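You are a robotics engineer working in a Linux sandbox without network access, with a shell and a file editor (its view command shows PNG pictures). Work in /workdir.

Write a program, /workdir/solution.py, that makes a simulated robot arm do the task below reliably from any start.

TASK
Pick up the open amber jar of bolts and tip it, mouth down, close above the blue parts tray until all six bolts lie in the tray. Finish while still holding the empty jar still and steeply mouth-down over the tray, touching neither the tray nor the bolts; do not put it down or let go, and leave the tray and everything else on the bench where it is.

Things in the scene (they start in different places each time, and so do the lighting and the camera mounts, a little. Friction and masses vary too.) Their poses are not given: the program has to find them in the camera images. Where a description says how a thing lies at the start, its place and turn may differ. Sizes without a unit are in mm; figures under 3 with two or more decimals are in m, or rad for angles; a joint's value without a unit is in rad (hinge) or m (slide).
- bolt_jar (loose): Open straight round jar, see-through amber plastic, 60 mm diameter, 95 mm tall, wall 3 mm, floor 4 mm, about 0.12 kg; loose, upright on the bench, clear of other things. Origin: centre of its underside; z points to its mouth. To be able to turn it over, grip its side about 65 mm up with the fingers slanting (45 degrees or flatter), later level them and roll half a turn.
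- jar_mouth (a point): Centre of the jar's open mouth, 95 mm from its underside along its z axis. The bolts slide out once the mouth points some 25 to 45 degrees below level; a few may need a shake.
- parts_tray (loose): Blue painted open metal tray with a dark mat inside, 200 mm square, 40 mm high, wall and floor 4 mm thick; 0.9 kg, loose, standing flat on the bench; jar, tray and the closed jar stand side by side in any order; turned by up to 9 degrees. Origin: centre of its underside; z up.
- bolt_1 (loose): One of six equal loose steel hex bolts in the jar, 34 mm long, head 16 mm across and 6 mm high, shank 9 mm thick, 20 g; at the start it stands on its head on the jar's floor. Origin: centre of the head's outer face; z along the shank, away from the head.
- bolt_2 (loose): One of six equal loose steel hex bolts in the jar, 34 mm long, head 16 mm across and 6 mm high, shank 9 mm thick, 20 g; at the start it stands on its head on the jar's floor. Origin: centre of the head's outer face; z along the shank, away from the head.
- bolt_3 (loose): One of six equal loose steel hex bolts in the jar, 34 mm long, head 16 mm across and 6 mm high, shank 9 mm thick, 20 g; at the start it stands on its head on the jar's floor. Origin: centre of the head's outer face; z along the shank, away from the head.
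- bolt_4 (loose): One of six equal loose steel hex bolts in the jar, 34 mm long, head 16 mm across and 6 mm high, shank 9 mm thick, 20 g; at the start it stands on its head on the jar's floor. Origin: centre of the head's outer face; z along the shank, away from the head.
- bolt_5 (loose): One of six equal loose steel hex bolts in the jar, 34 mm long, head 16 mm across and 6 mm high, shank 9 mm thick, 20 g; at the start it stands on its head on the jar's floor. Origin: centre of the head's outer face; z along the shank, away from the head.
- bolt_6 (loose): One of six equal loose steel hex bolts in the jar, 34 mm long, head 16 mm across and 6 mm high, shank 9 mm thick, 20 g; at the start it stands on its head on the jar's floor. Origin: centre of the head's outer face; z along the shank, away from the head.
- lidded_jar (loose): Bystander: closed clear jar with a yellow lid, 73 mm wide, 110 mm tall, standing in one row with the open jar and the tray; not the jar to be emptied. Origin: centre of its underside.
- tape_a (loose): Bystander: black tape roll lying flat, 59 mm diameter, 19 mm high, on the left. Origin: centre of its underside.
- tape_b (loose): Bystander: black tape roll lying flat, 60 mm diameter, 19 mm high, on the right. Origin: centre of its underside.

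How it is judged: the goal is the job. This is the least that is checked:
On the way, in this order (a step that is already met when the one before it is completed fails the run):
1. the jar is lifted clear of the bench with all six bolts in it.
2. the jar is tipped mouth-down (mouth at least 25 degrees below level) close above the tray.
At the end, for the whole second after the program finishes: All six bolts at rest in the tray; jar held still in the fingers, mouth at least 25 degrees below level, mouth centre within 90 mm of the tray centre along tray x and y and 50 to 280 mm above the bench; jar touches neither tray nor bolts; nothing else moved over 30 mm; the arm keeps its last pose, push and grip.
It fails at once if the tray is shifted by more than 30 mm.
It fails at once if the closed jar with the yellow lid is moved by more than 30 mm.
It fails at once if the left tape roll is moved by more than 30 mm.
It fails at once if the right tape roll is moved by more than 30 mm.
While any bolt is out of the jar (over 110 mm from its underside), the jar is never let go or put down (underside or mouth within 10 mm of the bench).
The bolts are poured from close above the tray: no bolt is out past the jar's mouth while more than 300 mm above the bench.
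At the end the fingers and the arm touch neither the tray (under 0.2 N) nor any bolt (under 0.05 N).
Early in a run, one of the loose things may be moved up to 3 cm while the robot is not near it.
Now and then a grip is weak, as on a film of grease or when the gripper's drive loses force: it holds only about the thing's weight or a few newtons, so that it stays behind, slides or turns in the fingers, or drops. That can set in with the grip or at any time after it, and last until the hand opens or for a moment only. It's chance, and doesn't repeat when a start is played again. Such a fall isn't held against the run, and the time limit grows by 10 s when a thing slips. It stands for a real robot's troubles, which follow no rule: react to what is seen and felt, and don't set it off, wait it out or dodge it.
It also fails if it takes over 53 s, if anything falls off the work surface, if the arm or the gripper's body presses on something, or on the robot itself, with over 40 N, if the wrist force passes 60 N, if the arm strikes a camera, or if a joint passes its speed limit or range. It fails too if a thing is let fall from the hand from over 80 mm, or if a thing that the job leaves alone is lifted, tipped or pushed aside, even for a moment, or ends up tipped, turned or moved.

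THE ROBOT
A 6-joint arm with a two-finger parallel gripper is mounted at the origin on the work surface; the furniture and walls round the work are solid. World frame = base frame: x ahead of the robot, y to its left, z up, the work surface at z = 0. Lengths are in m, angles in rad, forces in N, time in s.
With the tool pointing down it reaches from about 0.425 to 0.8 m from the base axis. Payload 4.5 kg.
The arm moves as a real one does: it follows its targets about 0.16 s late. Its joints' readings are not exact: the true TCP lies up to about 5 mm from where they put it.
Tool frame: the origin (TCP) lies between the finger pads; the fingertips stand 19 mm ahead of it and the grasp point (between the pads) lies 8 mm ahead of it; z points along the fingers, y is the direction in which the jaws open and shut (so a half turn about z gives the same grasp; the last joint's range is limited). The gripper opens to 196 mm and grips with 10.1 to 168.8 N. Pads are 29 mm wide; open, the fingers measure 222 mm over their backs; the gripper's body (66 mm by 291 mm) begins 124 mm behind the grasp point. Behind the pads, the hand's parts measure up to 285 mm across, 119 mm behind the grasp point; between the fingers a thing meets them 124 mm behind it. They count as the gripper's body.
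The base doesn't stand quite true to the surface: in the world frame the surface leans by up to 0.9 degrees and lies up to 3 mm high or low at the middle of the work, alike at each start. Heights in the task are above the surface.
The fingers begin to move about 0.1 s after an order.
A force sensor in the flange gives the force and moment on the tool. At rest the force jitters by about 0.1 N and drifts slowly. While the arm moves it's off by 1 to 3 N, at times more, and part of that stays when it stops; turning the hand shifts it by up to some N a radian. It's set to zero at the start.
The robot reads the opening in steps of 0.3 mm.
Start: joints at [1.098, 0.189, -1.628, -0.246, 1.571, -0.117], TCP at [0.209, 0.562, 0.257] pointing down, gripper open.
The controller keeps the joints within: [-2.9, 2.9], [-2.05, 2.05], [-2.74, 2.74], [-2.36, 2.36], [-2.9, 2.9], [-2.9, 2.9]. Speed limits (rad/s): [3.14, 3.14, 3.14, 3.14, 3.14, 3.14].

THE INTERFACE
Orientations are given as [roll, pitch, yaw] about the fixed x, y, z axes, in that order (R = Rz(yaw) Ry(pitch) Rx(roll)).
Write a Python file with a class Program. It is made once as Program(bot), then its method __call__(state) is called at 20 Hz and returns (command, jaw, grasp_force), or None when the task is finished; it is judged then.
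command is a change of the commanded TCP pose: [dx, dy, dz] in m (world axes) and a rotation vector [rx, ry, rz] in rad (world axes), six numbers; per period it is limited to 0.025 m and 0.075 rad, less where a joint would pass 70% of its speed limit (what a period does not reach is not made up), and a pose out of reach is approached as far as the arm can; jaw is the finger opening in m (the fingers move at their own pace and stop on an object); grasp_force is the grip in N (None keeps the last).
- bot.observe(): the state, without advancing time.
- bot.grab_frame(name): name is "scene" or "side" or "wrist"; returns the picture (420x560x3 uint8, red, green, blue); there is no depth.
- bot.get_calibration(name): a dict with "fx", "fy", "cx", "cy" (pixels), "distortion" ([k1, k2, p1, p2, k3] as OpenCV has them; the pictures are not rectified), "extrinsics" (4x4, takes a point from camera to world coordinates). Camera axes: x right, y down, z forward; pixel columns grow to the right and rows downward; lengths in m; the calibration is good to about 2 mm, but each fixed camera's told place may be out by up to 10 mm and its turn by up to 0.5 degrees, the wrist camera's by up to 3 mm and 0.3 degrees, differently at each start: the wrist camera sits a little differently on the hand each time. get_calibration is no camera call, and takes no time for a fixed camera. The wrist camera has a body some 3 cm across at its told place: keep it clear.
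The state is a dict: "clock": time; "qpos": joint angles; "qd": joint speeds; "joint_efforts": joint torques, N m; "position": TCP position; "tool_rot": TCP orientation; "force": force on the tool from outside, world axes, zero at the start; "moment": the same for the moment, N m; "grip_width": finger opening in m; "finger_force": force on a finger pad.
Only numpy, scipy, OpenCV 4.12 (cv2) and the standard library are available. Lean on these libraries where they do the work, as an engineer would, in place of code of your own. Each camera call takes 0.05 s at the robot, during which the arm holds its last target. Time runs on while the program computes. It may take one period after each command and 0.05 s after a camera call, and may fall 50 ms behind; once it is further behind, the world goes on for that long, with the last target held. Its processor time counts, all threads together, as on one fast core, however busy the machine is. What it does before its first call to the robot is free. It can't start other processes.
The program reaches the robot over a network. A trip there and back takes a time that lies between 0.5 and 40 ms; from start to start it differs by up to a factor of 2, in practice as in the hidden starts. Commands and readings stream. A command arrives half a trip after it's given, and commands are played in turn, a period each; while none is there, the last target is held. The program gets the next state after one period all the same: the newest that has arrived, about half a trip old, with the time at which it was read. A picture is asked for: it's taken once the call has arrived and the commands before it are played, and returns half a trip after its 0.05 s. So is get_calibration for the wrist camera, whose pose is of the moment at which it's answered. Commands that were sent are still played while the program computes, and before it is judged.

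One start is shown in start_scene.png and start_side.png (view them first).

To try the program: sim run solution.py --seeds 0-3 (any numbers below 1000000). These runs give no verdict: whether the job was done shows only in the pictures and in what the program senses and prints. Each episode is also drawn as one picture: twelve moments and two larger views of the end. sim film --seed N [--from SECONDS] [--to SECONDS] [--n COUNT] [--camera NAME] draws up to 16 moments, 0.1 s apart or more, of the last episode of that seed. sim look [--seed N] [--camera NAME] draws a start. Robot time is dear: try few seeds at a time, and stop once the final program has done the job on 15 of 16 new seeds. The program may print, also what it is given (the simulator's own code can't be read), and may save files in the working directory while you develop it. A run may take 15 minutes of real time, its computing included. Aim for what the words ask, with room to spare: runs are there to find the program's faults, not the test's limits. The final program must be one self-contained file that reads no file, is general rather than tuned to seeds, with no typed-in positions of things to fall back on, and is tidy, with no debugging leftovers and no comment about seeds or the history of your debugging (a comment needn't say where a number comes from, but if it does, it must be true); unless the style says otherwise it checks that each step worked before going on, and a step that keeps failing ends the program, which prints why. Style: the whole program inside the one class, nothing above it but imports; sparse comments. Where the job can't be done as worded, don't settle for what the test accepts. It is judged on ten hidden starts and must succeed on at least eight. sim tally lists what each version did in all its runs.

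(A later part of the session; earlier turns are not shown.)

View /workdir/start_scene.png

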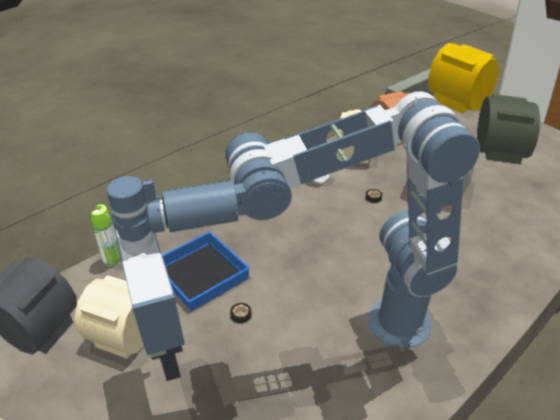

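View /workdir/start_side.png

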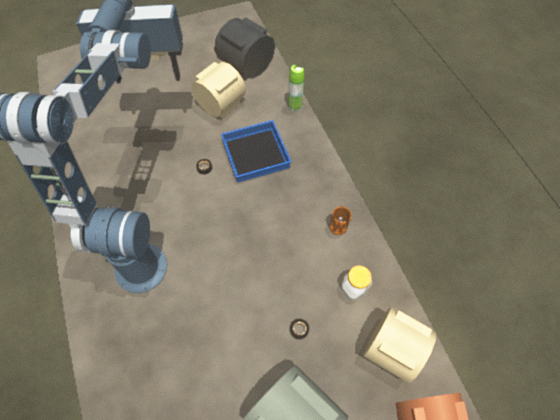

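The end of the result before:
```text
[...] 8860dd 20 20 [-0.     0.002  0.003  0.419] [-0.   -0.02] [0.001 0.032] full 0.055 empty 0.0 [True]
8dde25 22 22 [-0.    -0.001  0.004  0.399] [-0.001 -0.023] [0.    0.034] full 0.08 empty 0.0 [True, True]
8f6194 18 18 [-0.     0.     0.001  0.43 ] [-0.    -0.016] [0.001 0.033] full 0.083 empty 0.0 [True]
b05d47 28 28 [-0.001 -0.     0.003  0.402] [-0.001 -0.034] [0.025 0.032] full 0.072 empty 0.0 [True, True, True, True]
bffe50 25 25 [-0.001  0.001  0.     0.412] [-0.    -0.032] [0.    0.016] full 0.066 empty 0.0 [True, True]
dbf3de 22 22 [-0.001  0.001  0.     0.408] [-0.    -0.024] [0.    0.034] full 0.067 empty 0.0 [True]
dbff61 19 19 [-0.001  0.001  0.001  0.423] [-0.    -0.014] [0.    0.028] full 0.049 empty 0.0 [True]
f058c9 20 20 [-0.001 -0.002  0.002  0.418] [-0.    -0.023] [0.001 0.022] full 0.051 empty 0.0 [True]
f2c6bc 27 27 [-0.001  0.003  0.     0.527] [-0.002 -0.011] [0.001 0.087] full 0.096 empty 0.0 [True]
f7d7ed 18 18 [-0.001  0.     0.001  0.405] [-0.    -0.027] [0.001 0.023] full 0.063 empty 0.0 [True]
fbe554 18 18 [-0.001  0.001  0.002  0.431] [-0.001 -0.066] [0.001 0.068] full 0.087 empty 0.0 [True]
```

```bash
cd /workdir; awk 'length>120' solution.py; md5sum solution.py; sim run solution.py --seeds 302-302 | grep -v printed; sim run solution.py --seeds 400-407 | grep -v printed
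```

```text
d80515cb04097b3eb789452dea0ef27b  solution.py
seed 302: ran (21.46 s, 0.15 s of it while the program computed)
  peaks (forces smoothed over 0.04 s; joint_speed as a share of its limit): {'wrist_N': 4.8, 'joint_speed': 0.44}
    Jar empty; mouth 65 degrees down, 106 mm up, 16 mm from the tray's centre
seed 302 drawn, picture: /workdir/pics/film_93_302.png
1 run
seed 400: ran (18.93 s)
  peaks (forces smoothed over 0.04 s; joint_speed as a share of its limit): {'wrist_N': 4.22, 'joint_speed': 0.5}
    Jar empty; mouth 64 degrees down, 91 mm up, 16 mm from the tray's centre
seed 401: ran (21.22 s, 0.08 s of it while the program computed)
  peaks (forces smoothed over 0.04 s; joint_speed as a share of its limit): {'wrist_N': 4.99, 'joint_speed': 0.5}
    Jar empty; mouth 63 degrees down, 103 mm up, 14 mm from the tray's centre
seed 402: ran (19.47 s, 0.19 s of it while the program computed)
  peaks (forces smoothed over 0.04 s; joint_speed as a share of its limit): {'wrist_N': 5.43, 'joint_speed': 0.44}
    Jar empty; mouth 65 degrees down, 103 mm up, 15 mm from the tray's centre
seed 403: ran (23.83 s, 0.27 s of it while the program computed)
  peaks (forces smoothed over 0.04 s; joint_speed as a share of its limit): {'wrist_N': 4.64, 'joint_speed': 0.5}
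    Poor grip at 9.7 s: the fingers press with 38 N at 60 mm
    Jar empty; mouth 65 degrees down, 104 mm up, 15 mm from the tray's centre
seed 404: ran (19.48 s, 0.21 s of it while the program computed)
  peaks (forces smoothed over 0.04 s; joint_speed as a share of its limit): {'wrist_N': 4.77, 'joint_speed': 0.47}
    Jar empty; mouth 65 degrees down, 103 mm up, 16 mm from the tray's centre
seed 405: ran (19.57 s, 0.07 s of it while the program computed)
  peaks (forces smoothed over 0.04 s; joint_speed as a share of its limit): {'wrist_N': 5.09, 'joint_speed': 0.5}
    Jar empty; mouth 61 degrees down, 93 mm up, 11 mm from the tray's centre
seed 406: ran (18.95 s, 0.06 s of it while the program computed)
  peaks (forces smoothed over 0.04 s; joint_speed as a share of its limit): {'wrist_N': 5.48, 'joint_speed': 0.47}
    Jar empty; mouth 65 degrees down, 102 mm up, 17 mm from the tray's centre
seed 407: ran (19.32 s, 0.12 s of it while the program computed)
  peaks (forces smoothed over 0.04 s; joint_speed as a share of its limit): {'wrist_N': 4.77, 'joint_speed': 0.48}
    Jar empty; mouth 63 degrees down, 91 mm up, 15 mm from the tray's centre
seed 400 drawn, picture: /workdir/pics/film_101_400.png
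seed 401 drawn, picture: /workdir/pics/film_101_401.png
seed 402 drawn, picture: /workdir/pics/film_101_402.png
seed 403 drawn, picture: /workdir/pics/film_101_403.png
seed 404 drawn, picture: /workdir/pics/film_101_404.png
seed 405 drawn, picture: /workdir/pics/film_101_405.png
seed 406 drawn, picture: /workdir/pics/film_101_406.png
seed 407 drawn, picture: /workdir/pics/film_101_407.png
8 run
```

```bash
cd /workdir; sim run solution.py --seeds 408-415 | grep -v printed; python3 - <<'E'
import cv2,glob,numpy as np,re
for name,rng in (('a',range(400,408)),('m',range(408,416))):
    ims=[]
    for s in rng:
        f=max(glob.glob(f'pics/film_*_{s}.png'),key=lambda f:int(re.findall(r'\d+',f)[0])); im=cv2.imread(f)
        a=cv2.convertScaleAbs(im[735:1075,780:1080],alpha=1.5); a=cv2.resize(a,None,fx=1.7,fy=1.7,interpolation=cv2.INTER_CUBIC)
        b=cv2.resize(cv2.convertScaleAbs(im[500:640,940:1140],alpha=1.5),(510,357),interpolation=cv2.INTER_CUBIC)
        cv2.putText(a,str(s),(5,25),0,.8,(255,255,255),2); ims.append(np.vstack([a,b]))
    cv2.imwrite(f'pics/{name}.png',np.vstack([np.hstack(ims[:4]),np.hstack(ims[4:])]))
E
```

View /workdir/pics/a.png

View /workdir/pics/m.png

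```text
seed 408: ran (21.52 s)
  peaks (forces smoothed over 0.04 s; joint_speed as a share of its limit): {'wrist_N': 4.81, 'joint_speed': 0.5}
    Jar empty; mouth 63 degrees down, 104 mm up, 14 mm from the tray's centre
seed 409: ran (23.05 s, 0.05 s of it while the program computed)
  peaks (forces smoothed over 0.04 s; joint_speed as a share of its limit): {'wrist_N': 4.5, 'joint_speed': 0.44}
    Poor grip at 7.9 s: the fingers press with 4 N at 58 mm
    Jar empty; mouth 63 degrees down, 92 mm up, 15 mm from the tray's centre
seed 410: ran (18.88 s, 0.07 s of it while the program computed)
  peaks (forces smoothed over 0.04 s; joint_speed as a share of its limit): {'wrist_N': 4.68, 'joint_speed': 0.49}
    Jar empty; mouth 63 degrees down, 104 mm up, 14 mm from the tray's centre
seed 411: ran (21.39 s)
  peaks (forces smoothed over 0.04 s; joint_speed as a share of its limit): {'wrist_N': 5.08, 'joint_speed': 0.5}
    Jar empty; mouth 62 degrees down, 103 mm up, 13 mm from the tray's centre
seed 412: ran (20.27 s, 0.07 s of it while the program computed)
  peaks (forces smoothed over 0.04 s; joint_speed as a share of its limit): {'wrist_N': 4.47, 'joint_speed': 0.44}
    Jar empty; mouth 65 degrees down, 104 mm up, 15 mm from the tray's centre
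seed 413: ran (19.42 s, 0.16 s of it while the program computed)
  peaks (forces smoothed over 0.04 s; joint_speed as a share of its limit): {'wrist_N': 4.97, 'joint_speed': 0.44}
    Jar empty; mouth 64 degrees down, 92 mm up, 14 mm from the tray's centre
seed 414: ran (19.57 s, 0.06 s of it while the program computed)
  peaks (forces smoothed over 0.04 s; joint_speed as a share of its limit): {'wrist_N': 5.33, 'joint_speed': 0.49}
    Jar empty; mouth 65 degrees down, 93 mm up, 16 mm from the tray's centre
seed 415: ran (21.28 s, 0.08 s of it while the program computed)
  peaks (forces smoothed over 0.04 s; joint_speed as a share of its limit): {'wrist_N': 5.22, 'joint_speed': 0.5}
    Jar empty; mouth 63 degrees down, 103 mm up, 14 mm from the tray's centre
seed 408 drawn, picture: /workdir/pics/film_109_408.png
seed 409 drawn, picture: /workdir/pics/film_109_409.png
seed 410 drawn, picture: /workdir/pics/film_109_410.png
seed 411 drawn, picture: /workdir/pics/film_109_411.png
seed 412 drawn, picture: /workdir/pics/film_109_412.png
seed 413 drawn, picture: /workdir/pics/film_109_413.png
seed 414 drawn, picture: /workdir/pics/film_109_414.png
seed 415 drawn, picture: /workdir/pics/film_109_415.png
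8 run
```

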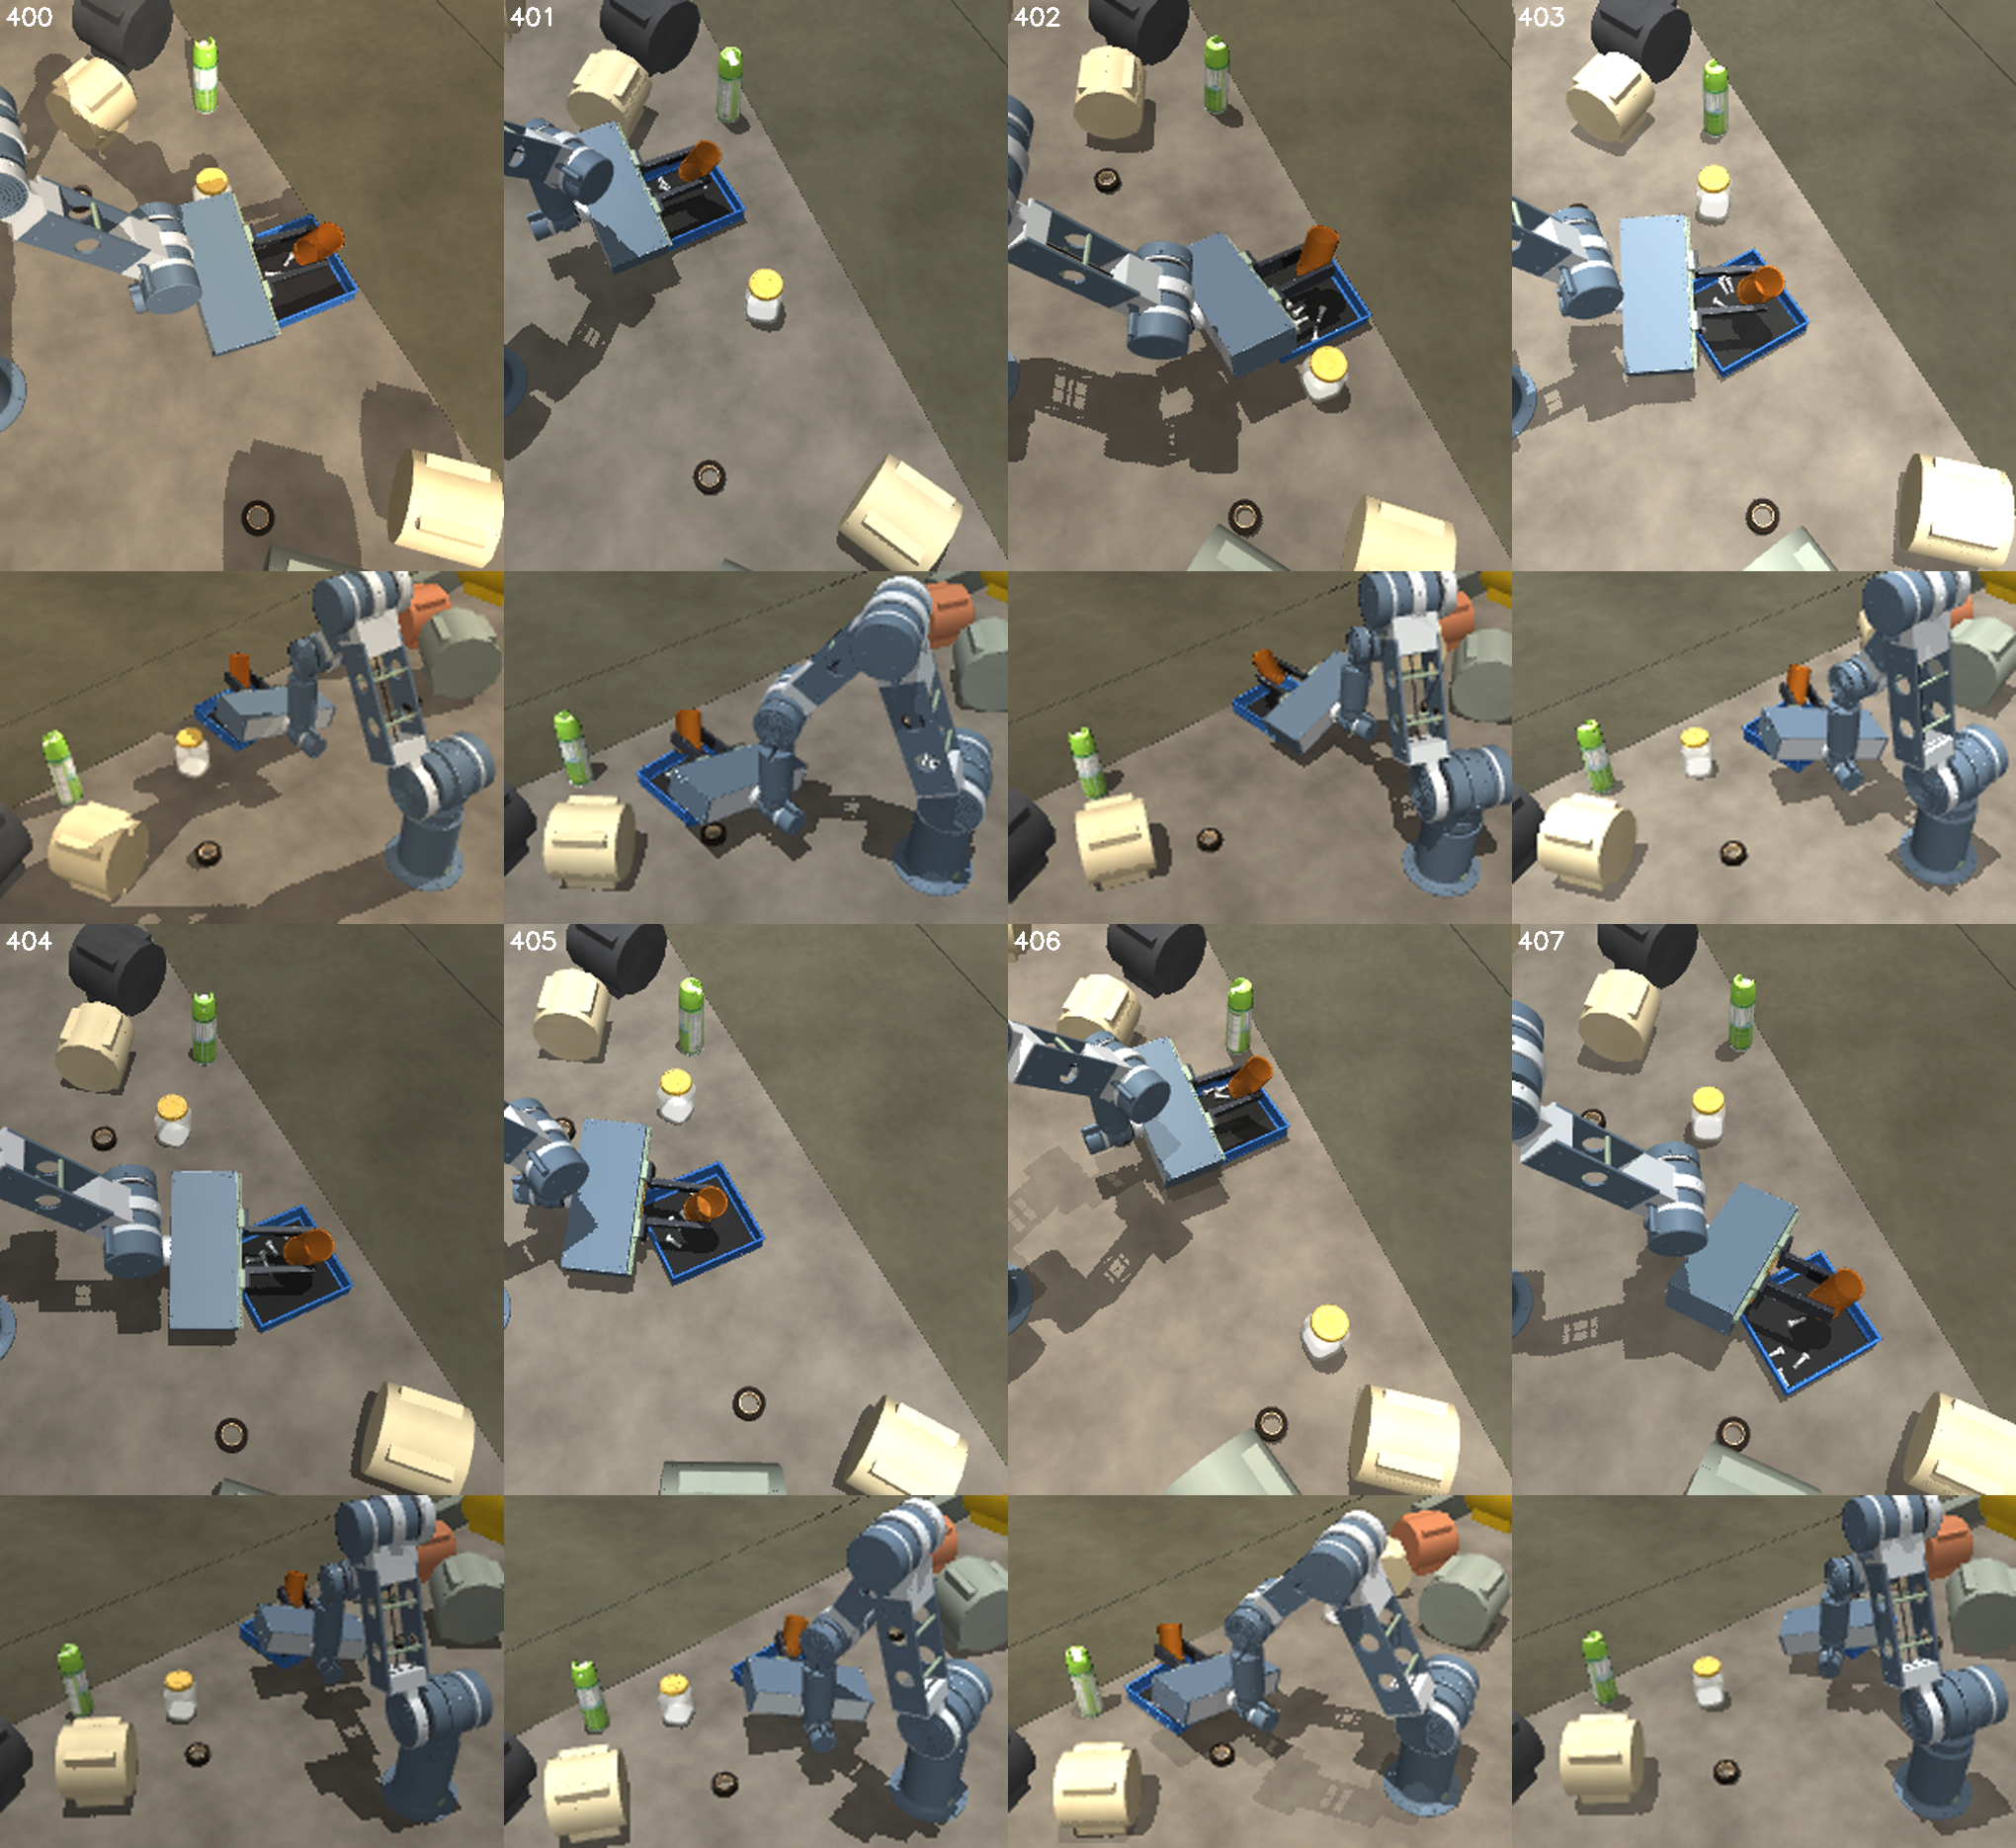

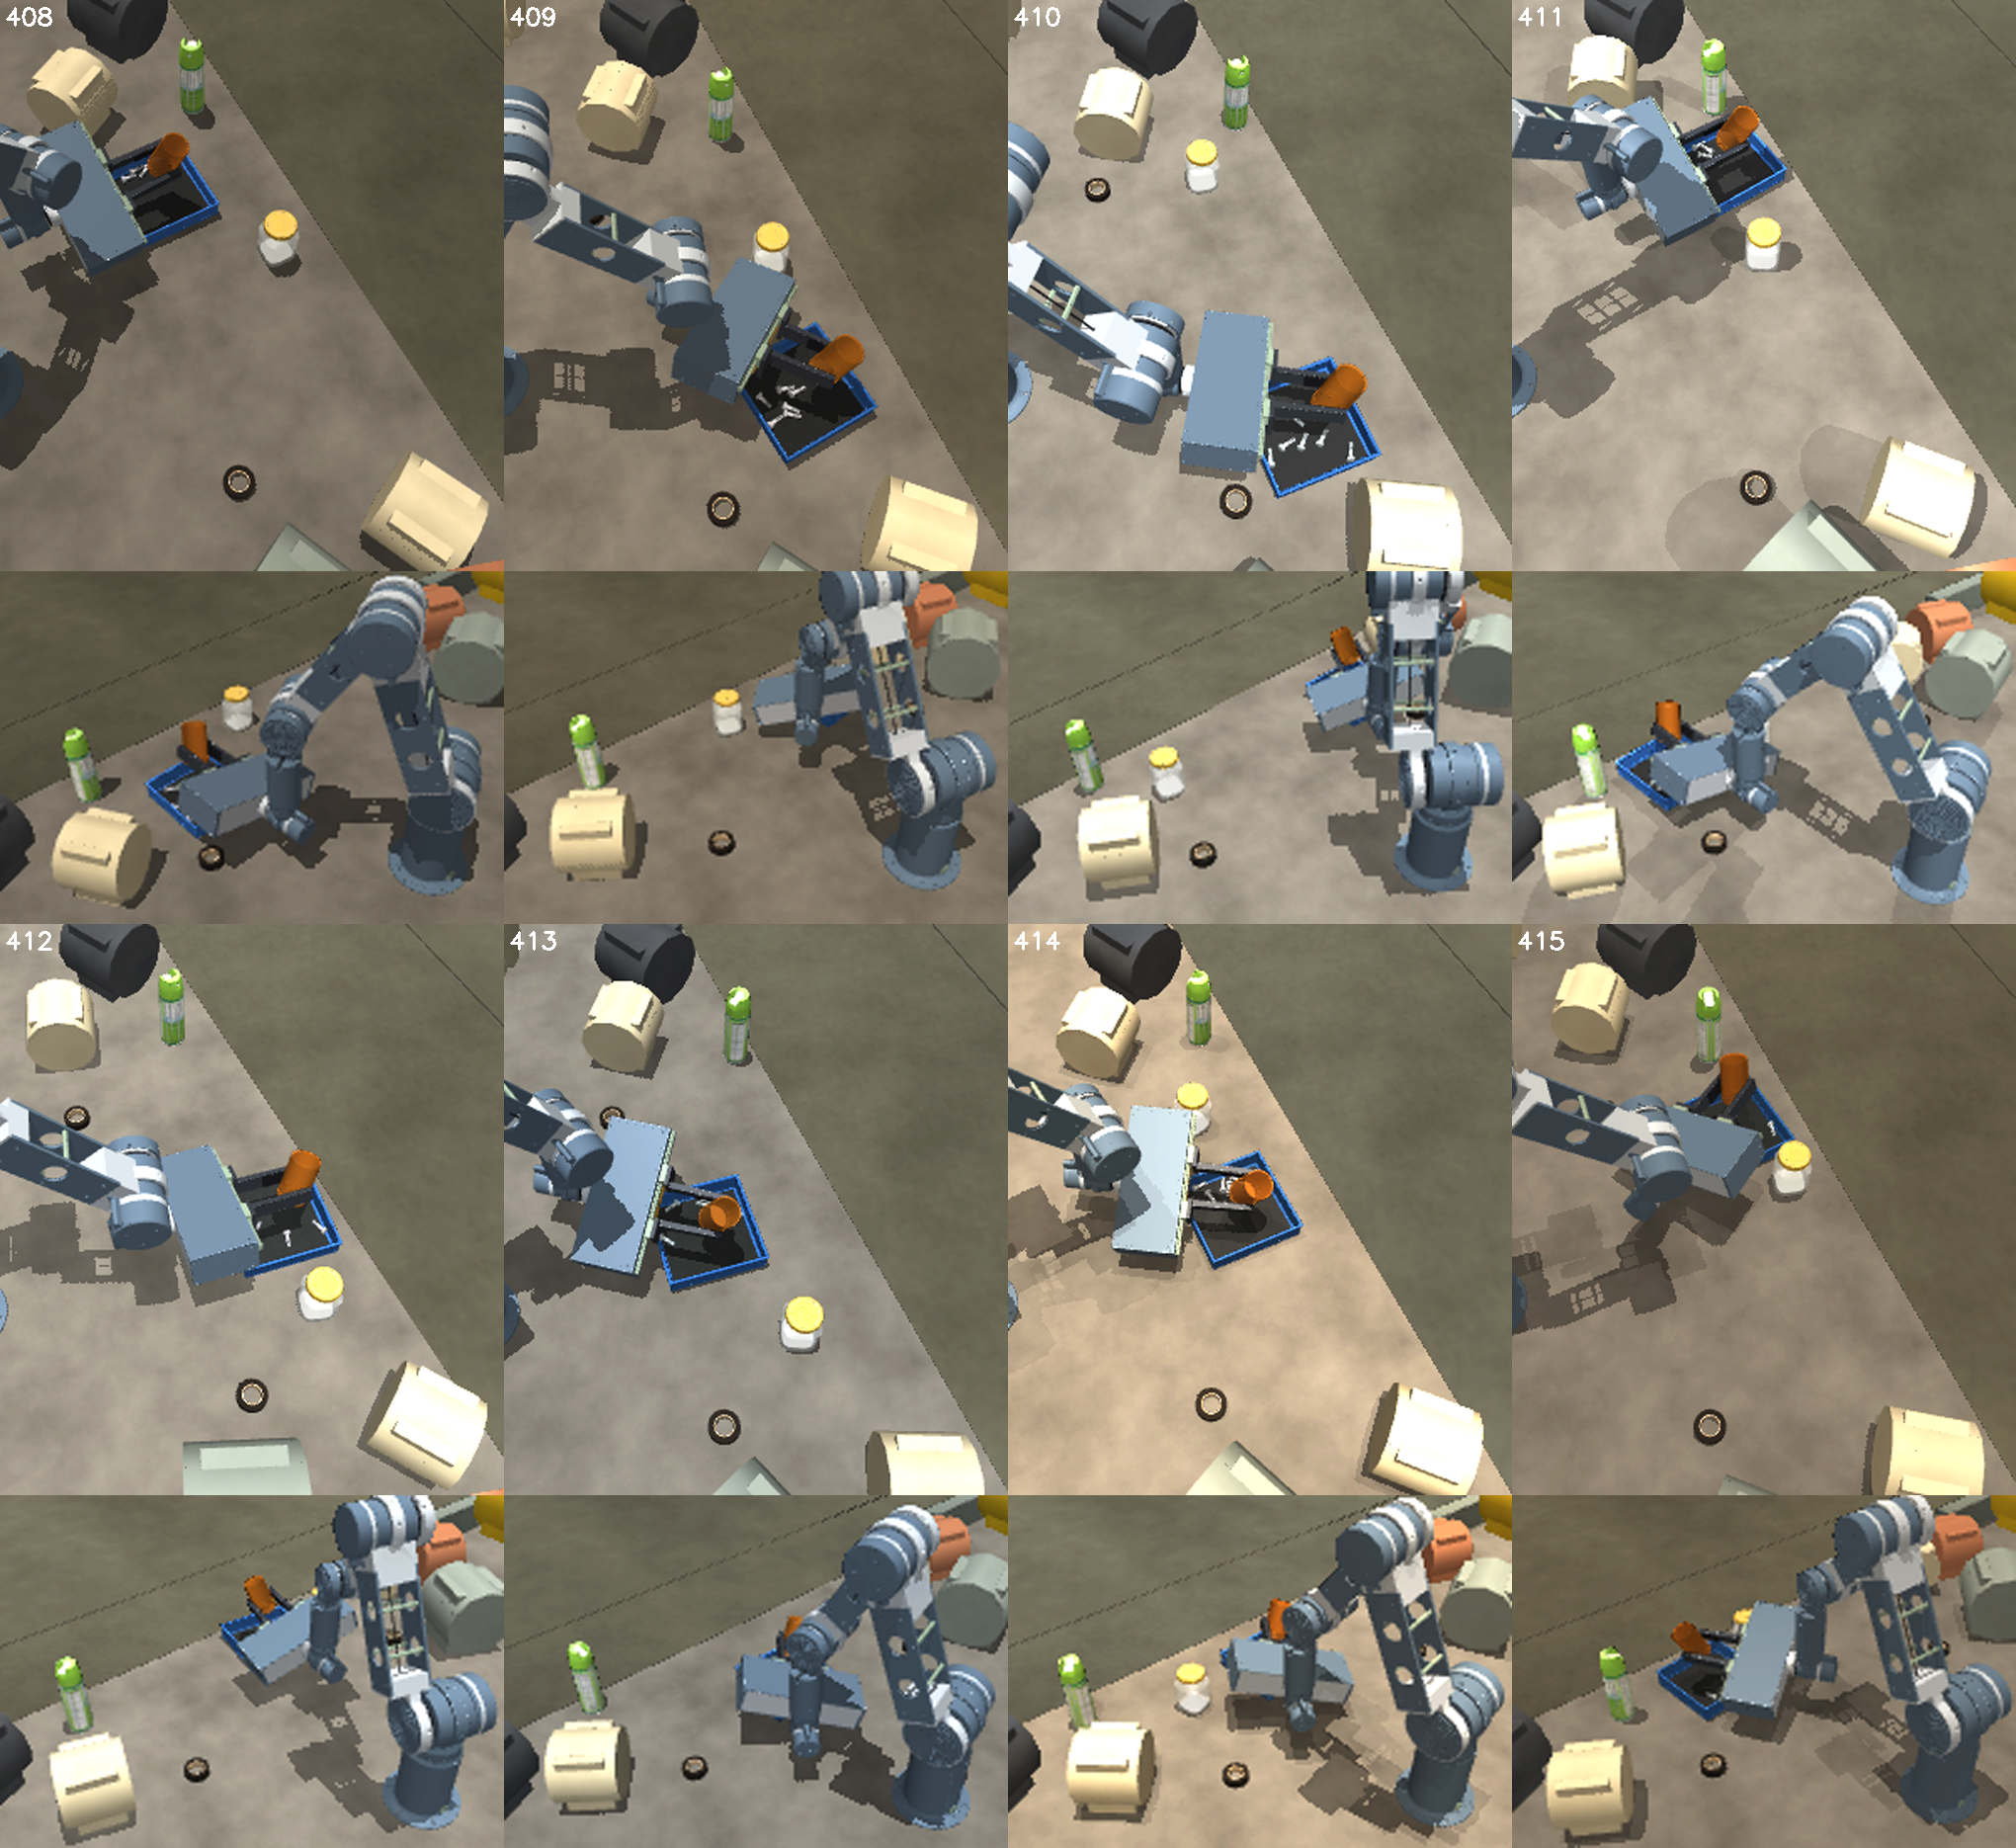

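```bash
cd /workdir; sim tally | tail -30; md5sum solution.py; grep -n "#\|open(\|seed" solution.py; wc -l solution.py
```

```text
versions 1-1: 2 runs
version 2, probe.py: 38 runs, on seeds 0-11,101,106,200-223; peak wrist force 0 N, highest fall 0 mm, largest shift of a thing to be left alone 0 mm
version 3, kin.py: 1 runs, on seeds 0; peak wrist force 5 N, highest fall 0 mm, largest shift of a thing to be left alone 0 mm
version 4, dev.py: 1 runs, on seeds 0; peak wrist force 4 N, highest fall 101 mm, largest shift of a thing to be left alone 0 mm
version 5, dev.py: 6 runs, on seeds 1-6; peak wrist force 6 N, highest fall 104 mm, largest shift of a thing to be left alone 0 mm
version 6, inj.py: 6 runs, on seeds 0,7-11; peak wrist force 16 N, highest fall 99 mm, largest shift of a thing to be left alone 0 mm
version 7, inj.py: 4 runs, on seeds 7-10; peak wrist force 8 N, highest fall 102 mm, largest shift of a thing to be left alone 0 mm
version 8, inj.py: 2 runs, on seeds 9,11; peak wrist force 8 N, highest fall 89 mm, largest shift of a thing to be left alone 0 mm
version 9, inj.py: 1 runs, on seeds 9; peak wrist force 8 N, highest fall 103 mm, largest shift of a thing to be left alone 0 mm
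version 10, solution.py: 8 runs, on seeds 100-107; peak wrist force 5 N, highest fall 113 mm, largest shift of a thing to be left alone 0 mm
version 11, dev.py: 7 runs, on seeds 101,106,208,215,222,302,312; peak wrist force 6 N, highest fall 122 mm, largest shift of a thing to be left alone 0 mm
version 12, solution.py: 16 runs, on seeds 300-315; peak wrist force 5 N, highest fall 130 mm, largest shift of a thing to be left alone 0 mm
version 13, solution.py as it stands: 17 runs, on seeds 302,400-415; peak wrist force 6 N, highest fall 128 mm, largest shift of a thing to be left alone 0 mm
d80515cb04097b3eb789452dea0ef27b  solution.py
19:    BODY_ROW = 268  # below this row the gripper's body may hide the wrist camera's view
22:    LANE = 0.41  # the hand strays as little as it can further than this from the middle of the bench
38:        self.skew = np.zeros(4)  # how far the scene camera disagrees with the side camera
40:        self.held = None  # the jar in the tool frame: x, y, z of its gripped point, and its lean
52:    # Geometry
124:    # Vision
140:            # The jar's glow tints a dark background, but only faintly.
241:    # Planning
348:    # Motion
396:    # Holding the jar
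410:        # An upright jar cannot slide upward: if it seems to have, its base is hidden.
427:    # The steps
467:            # The jar still stands upright, which calibrates the measure of its lean.
574 solution.py
```

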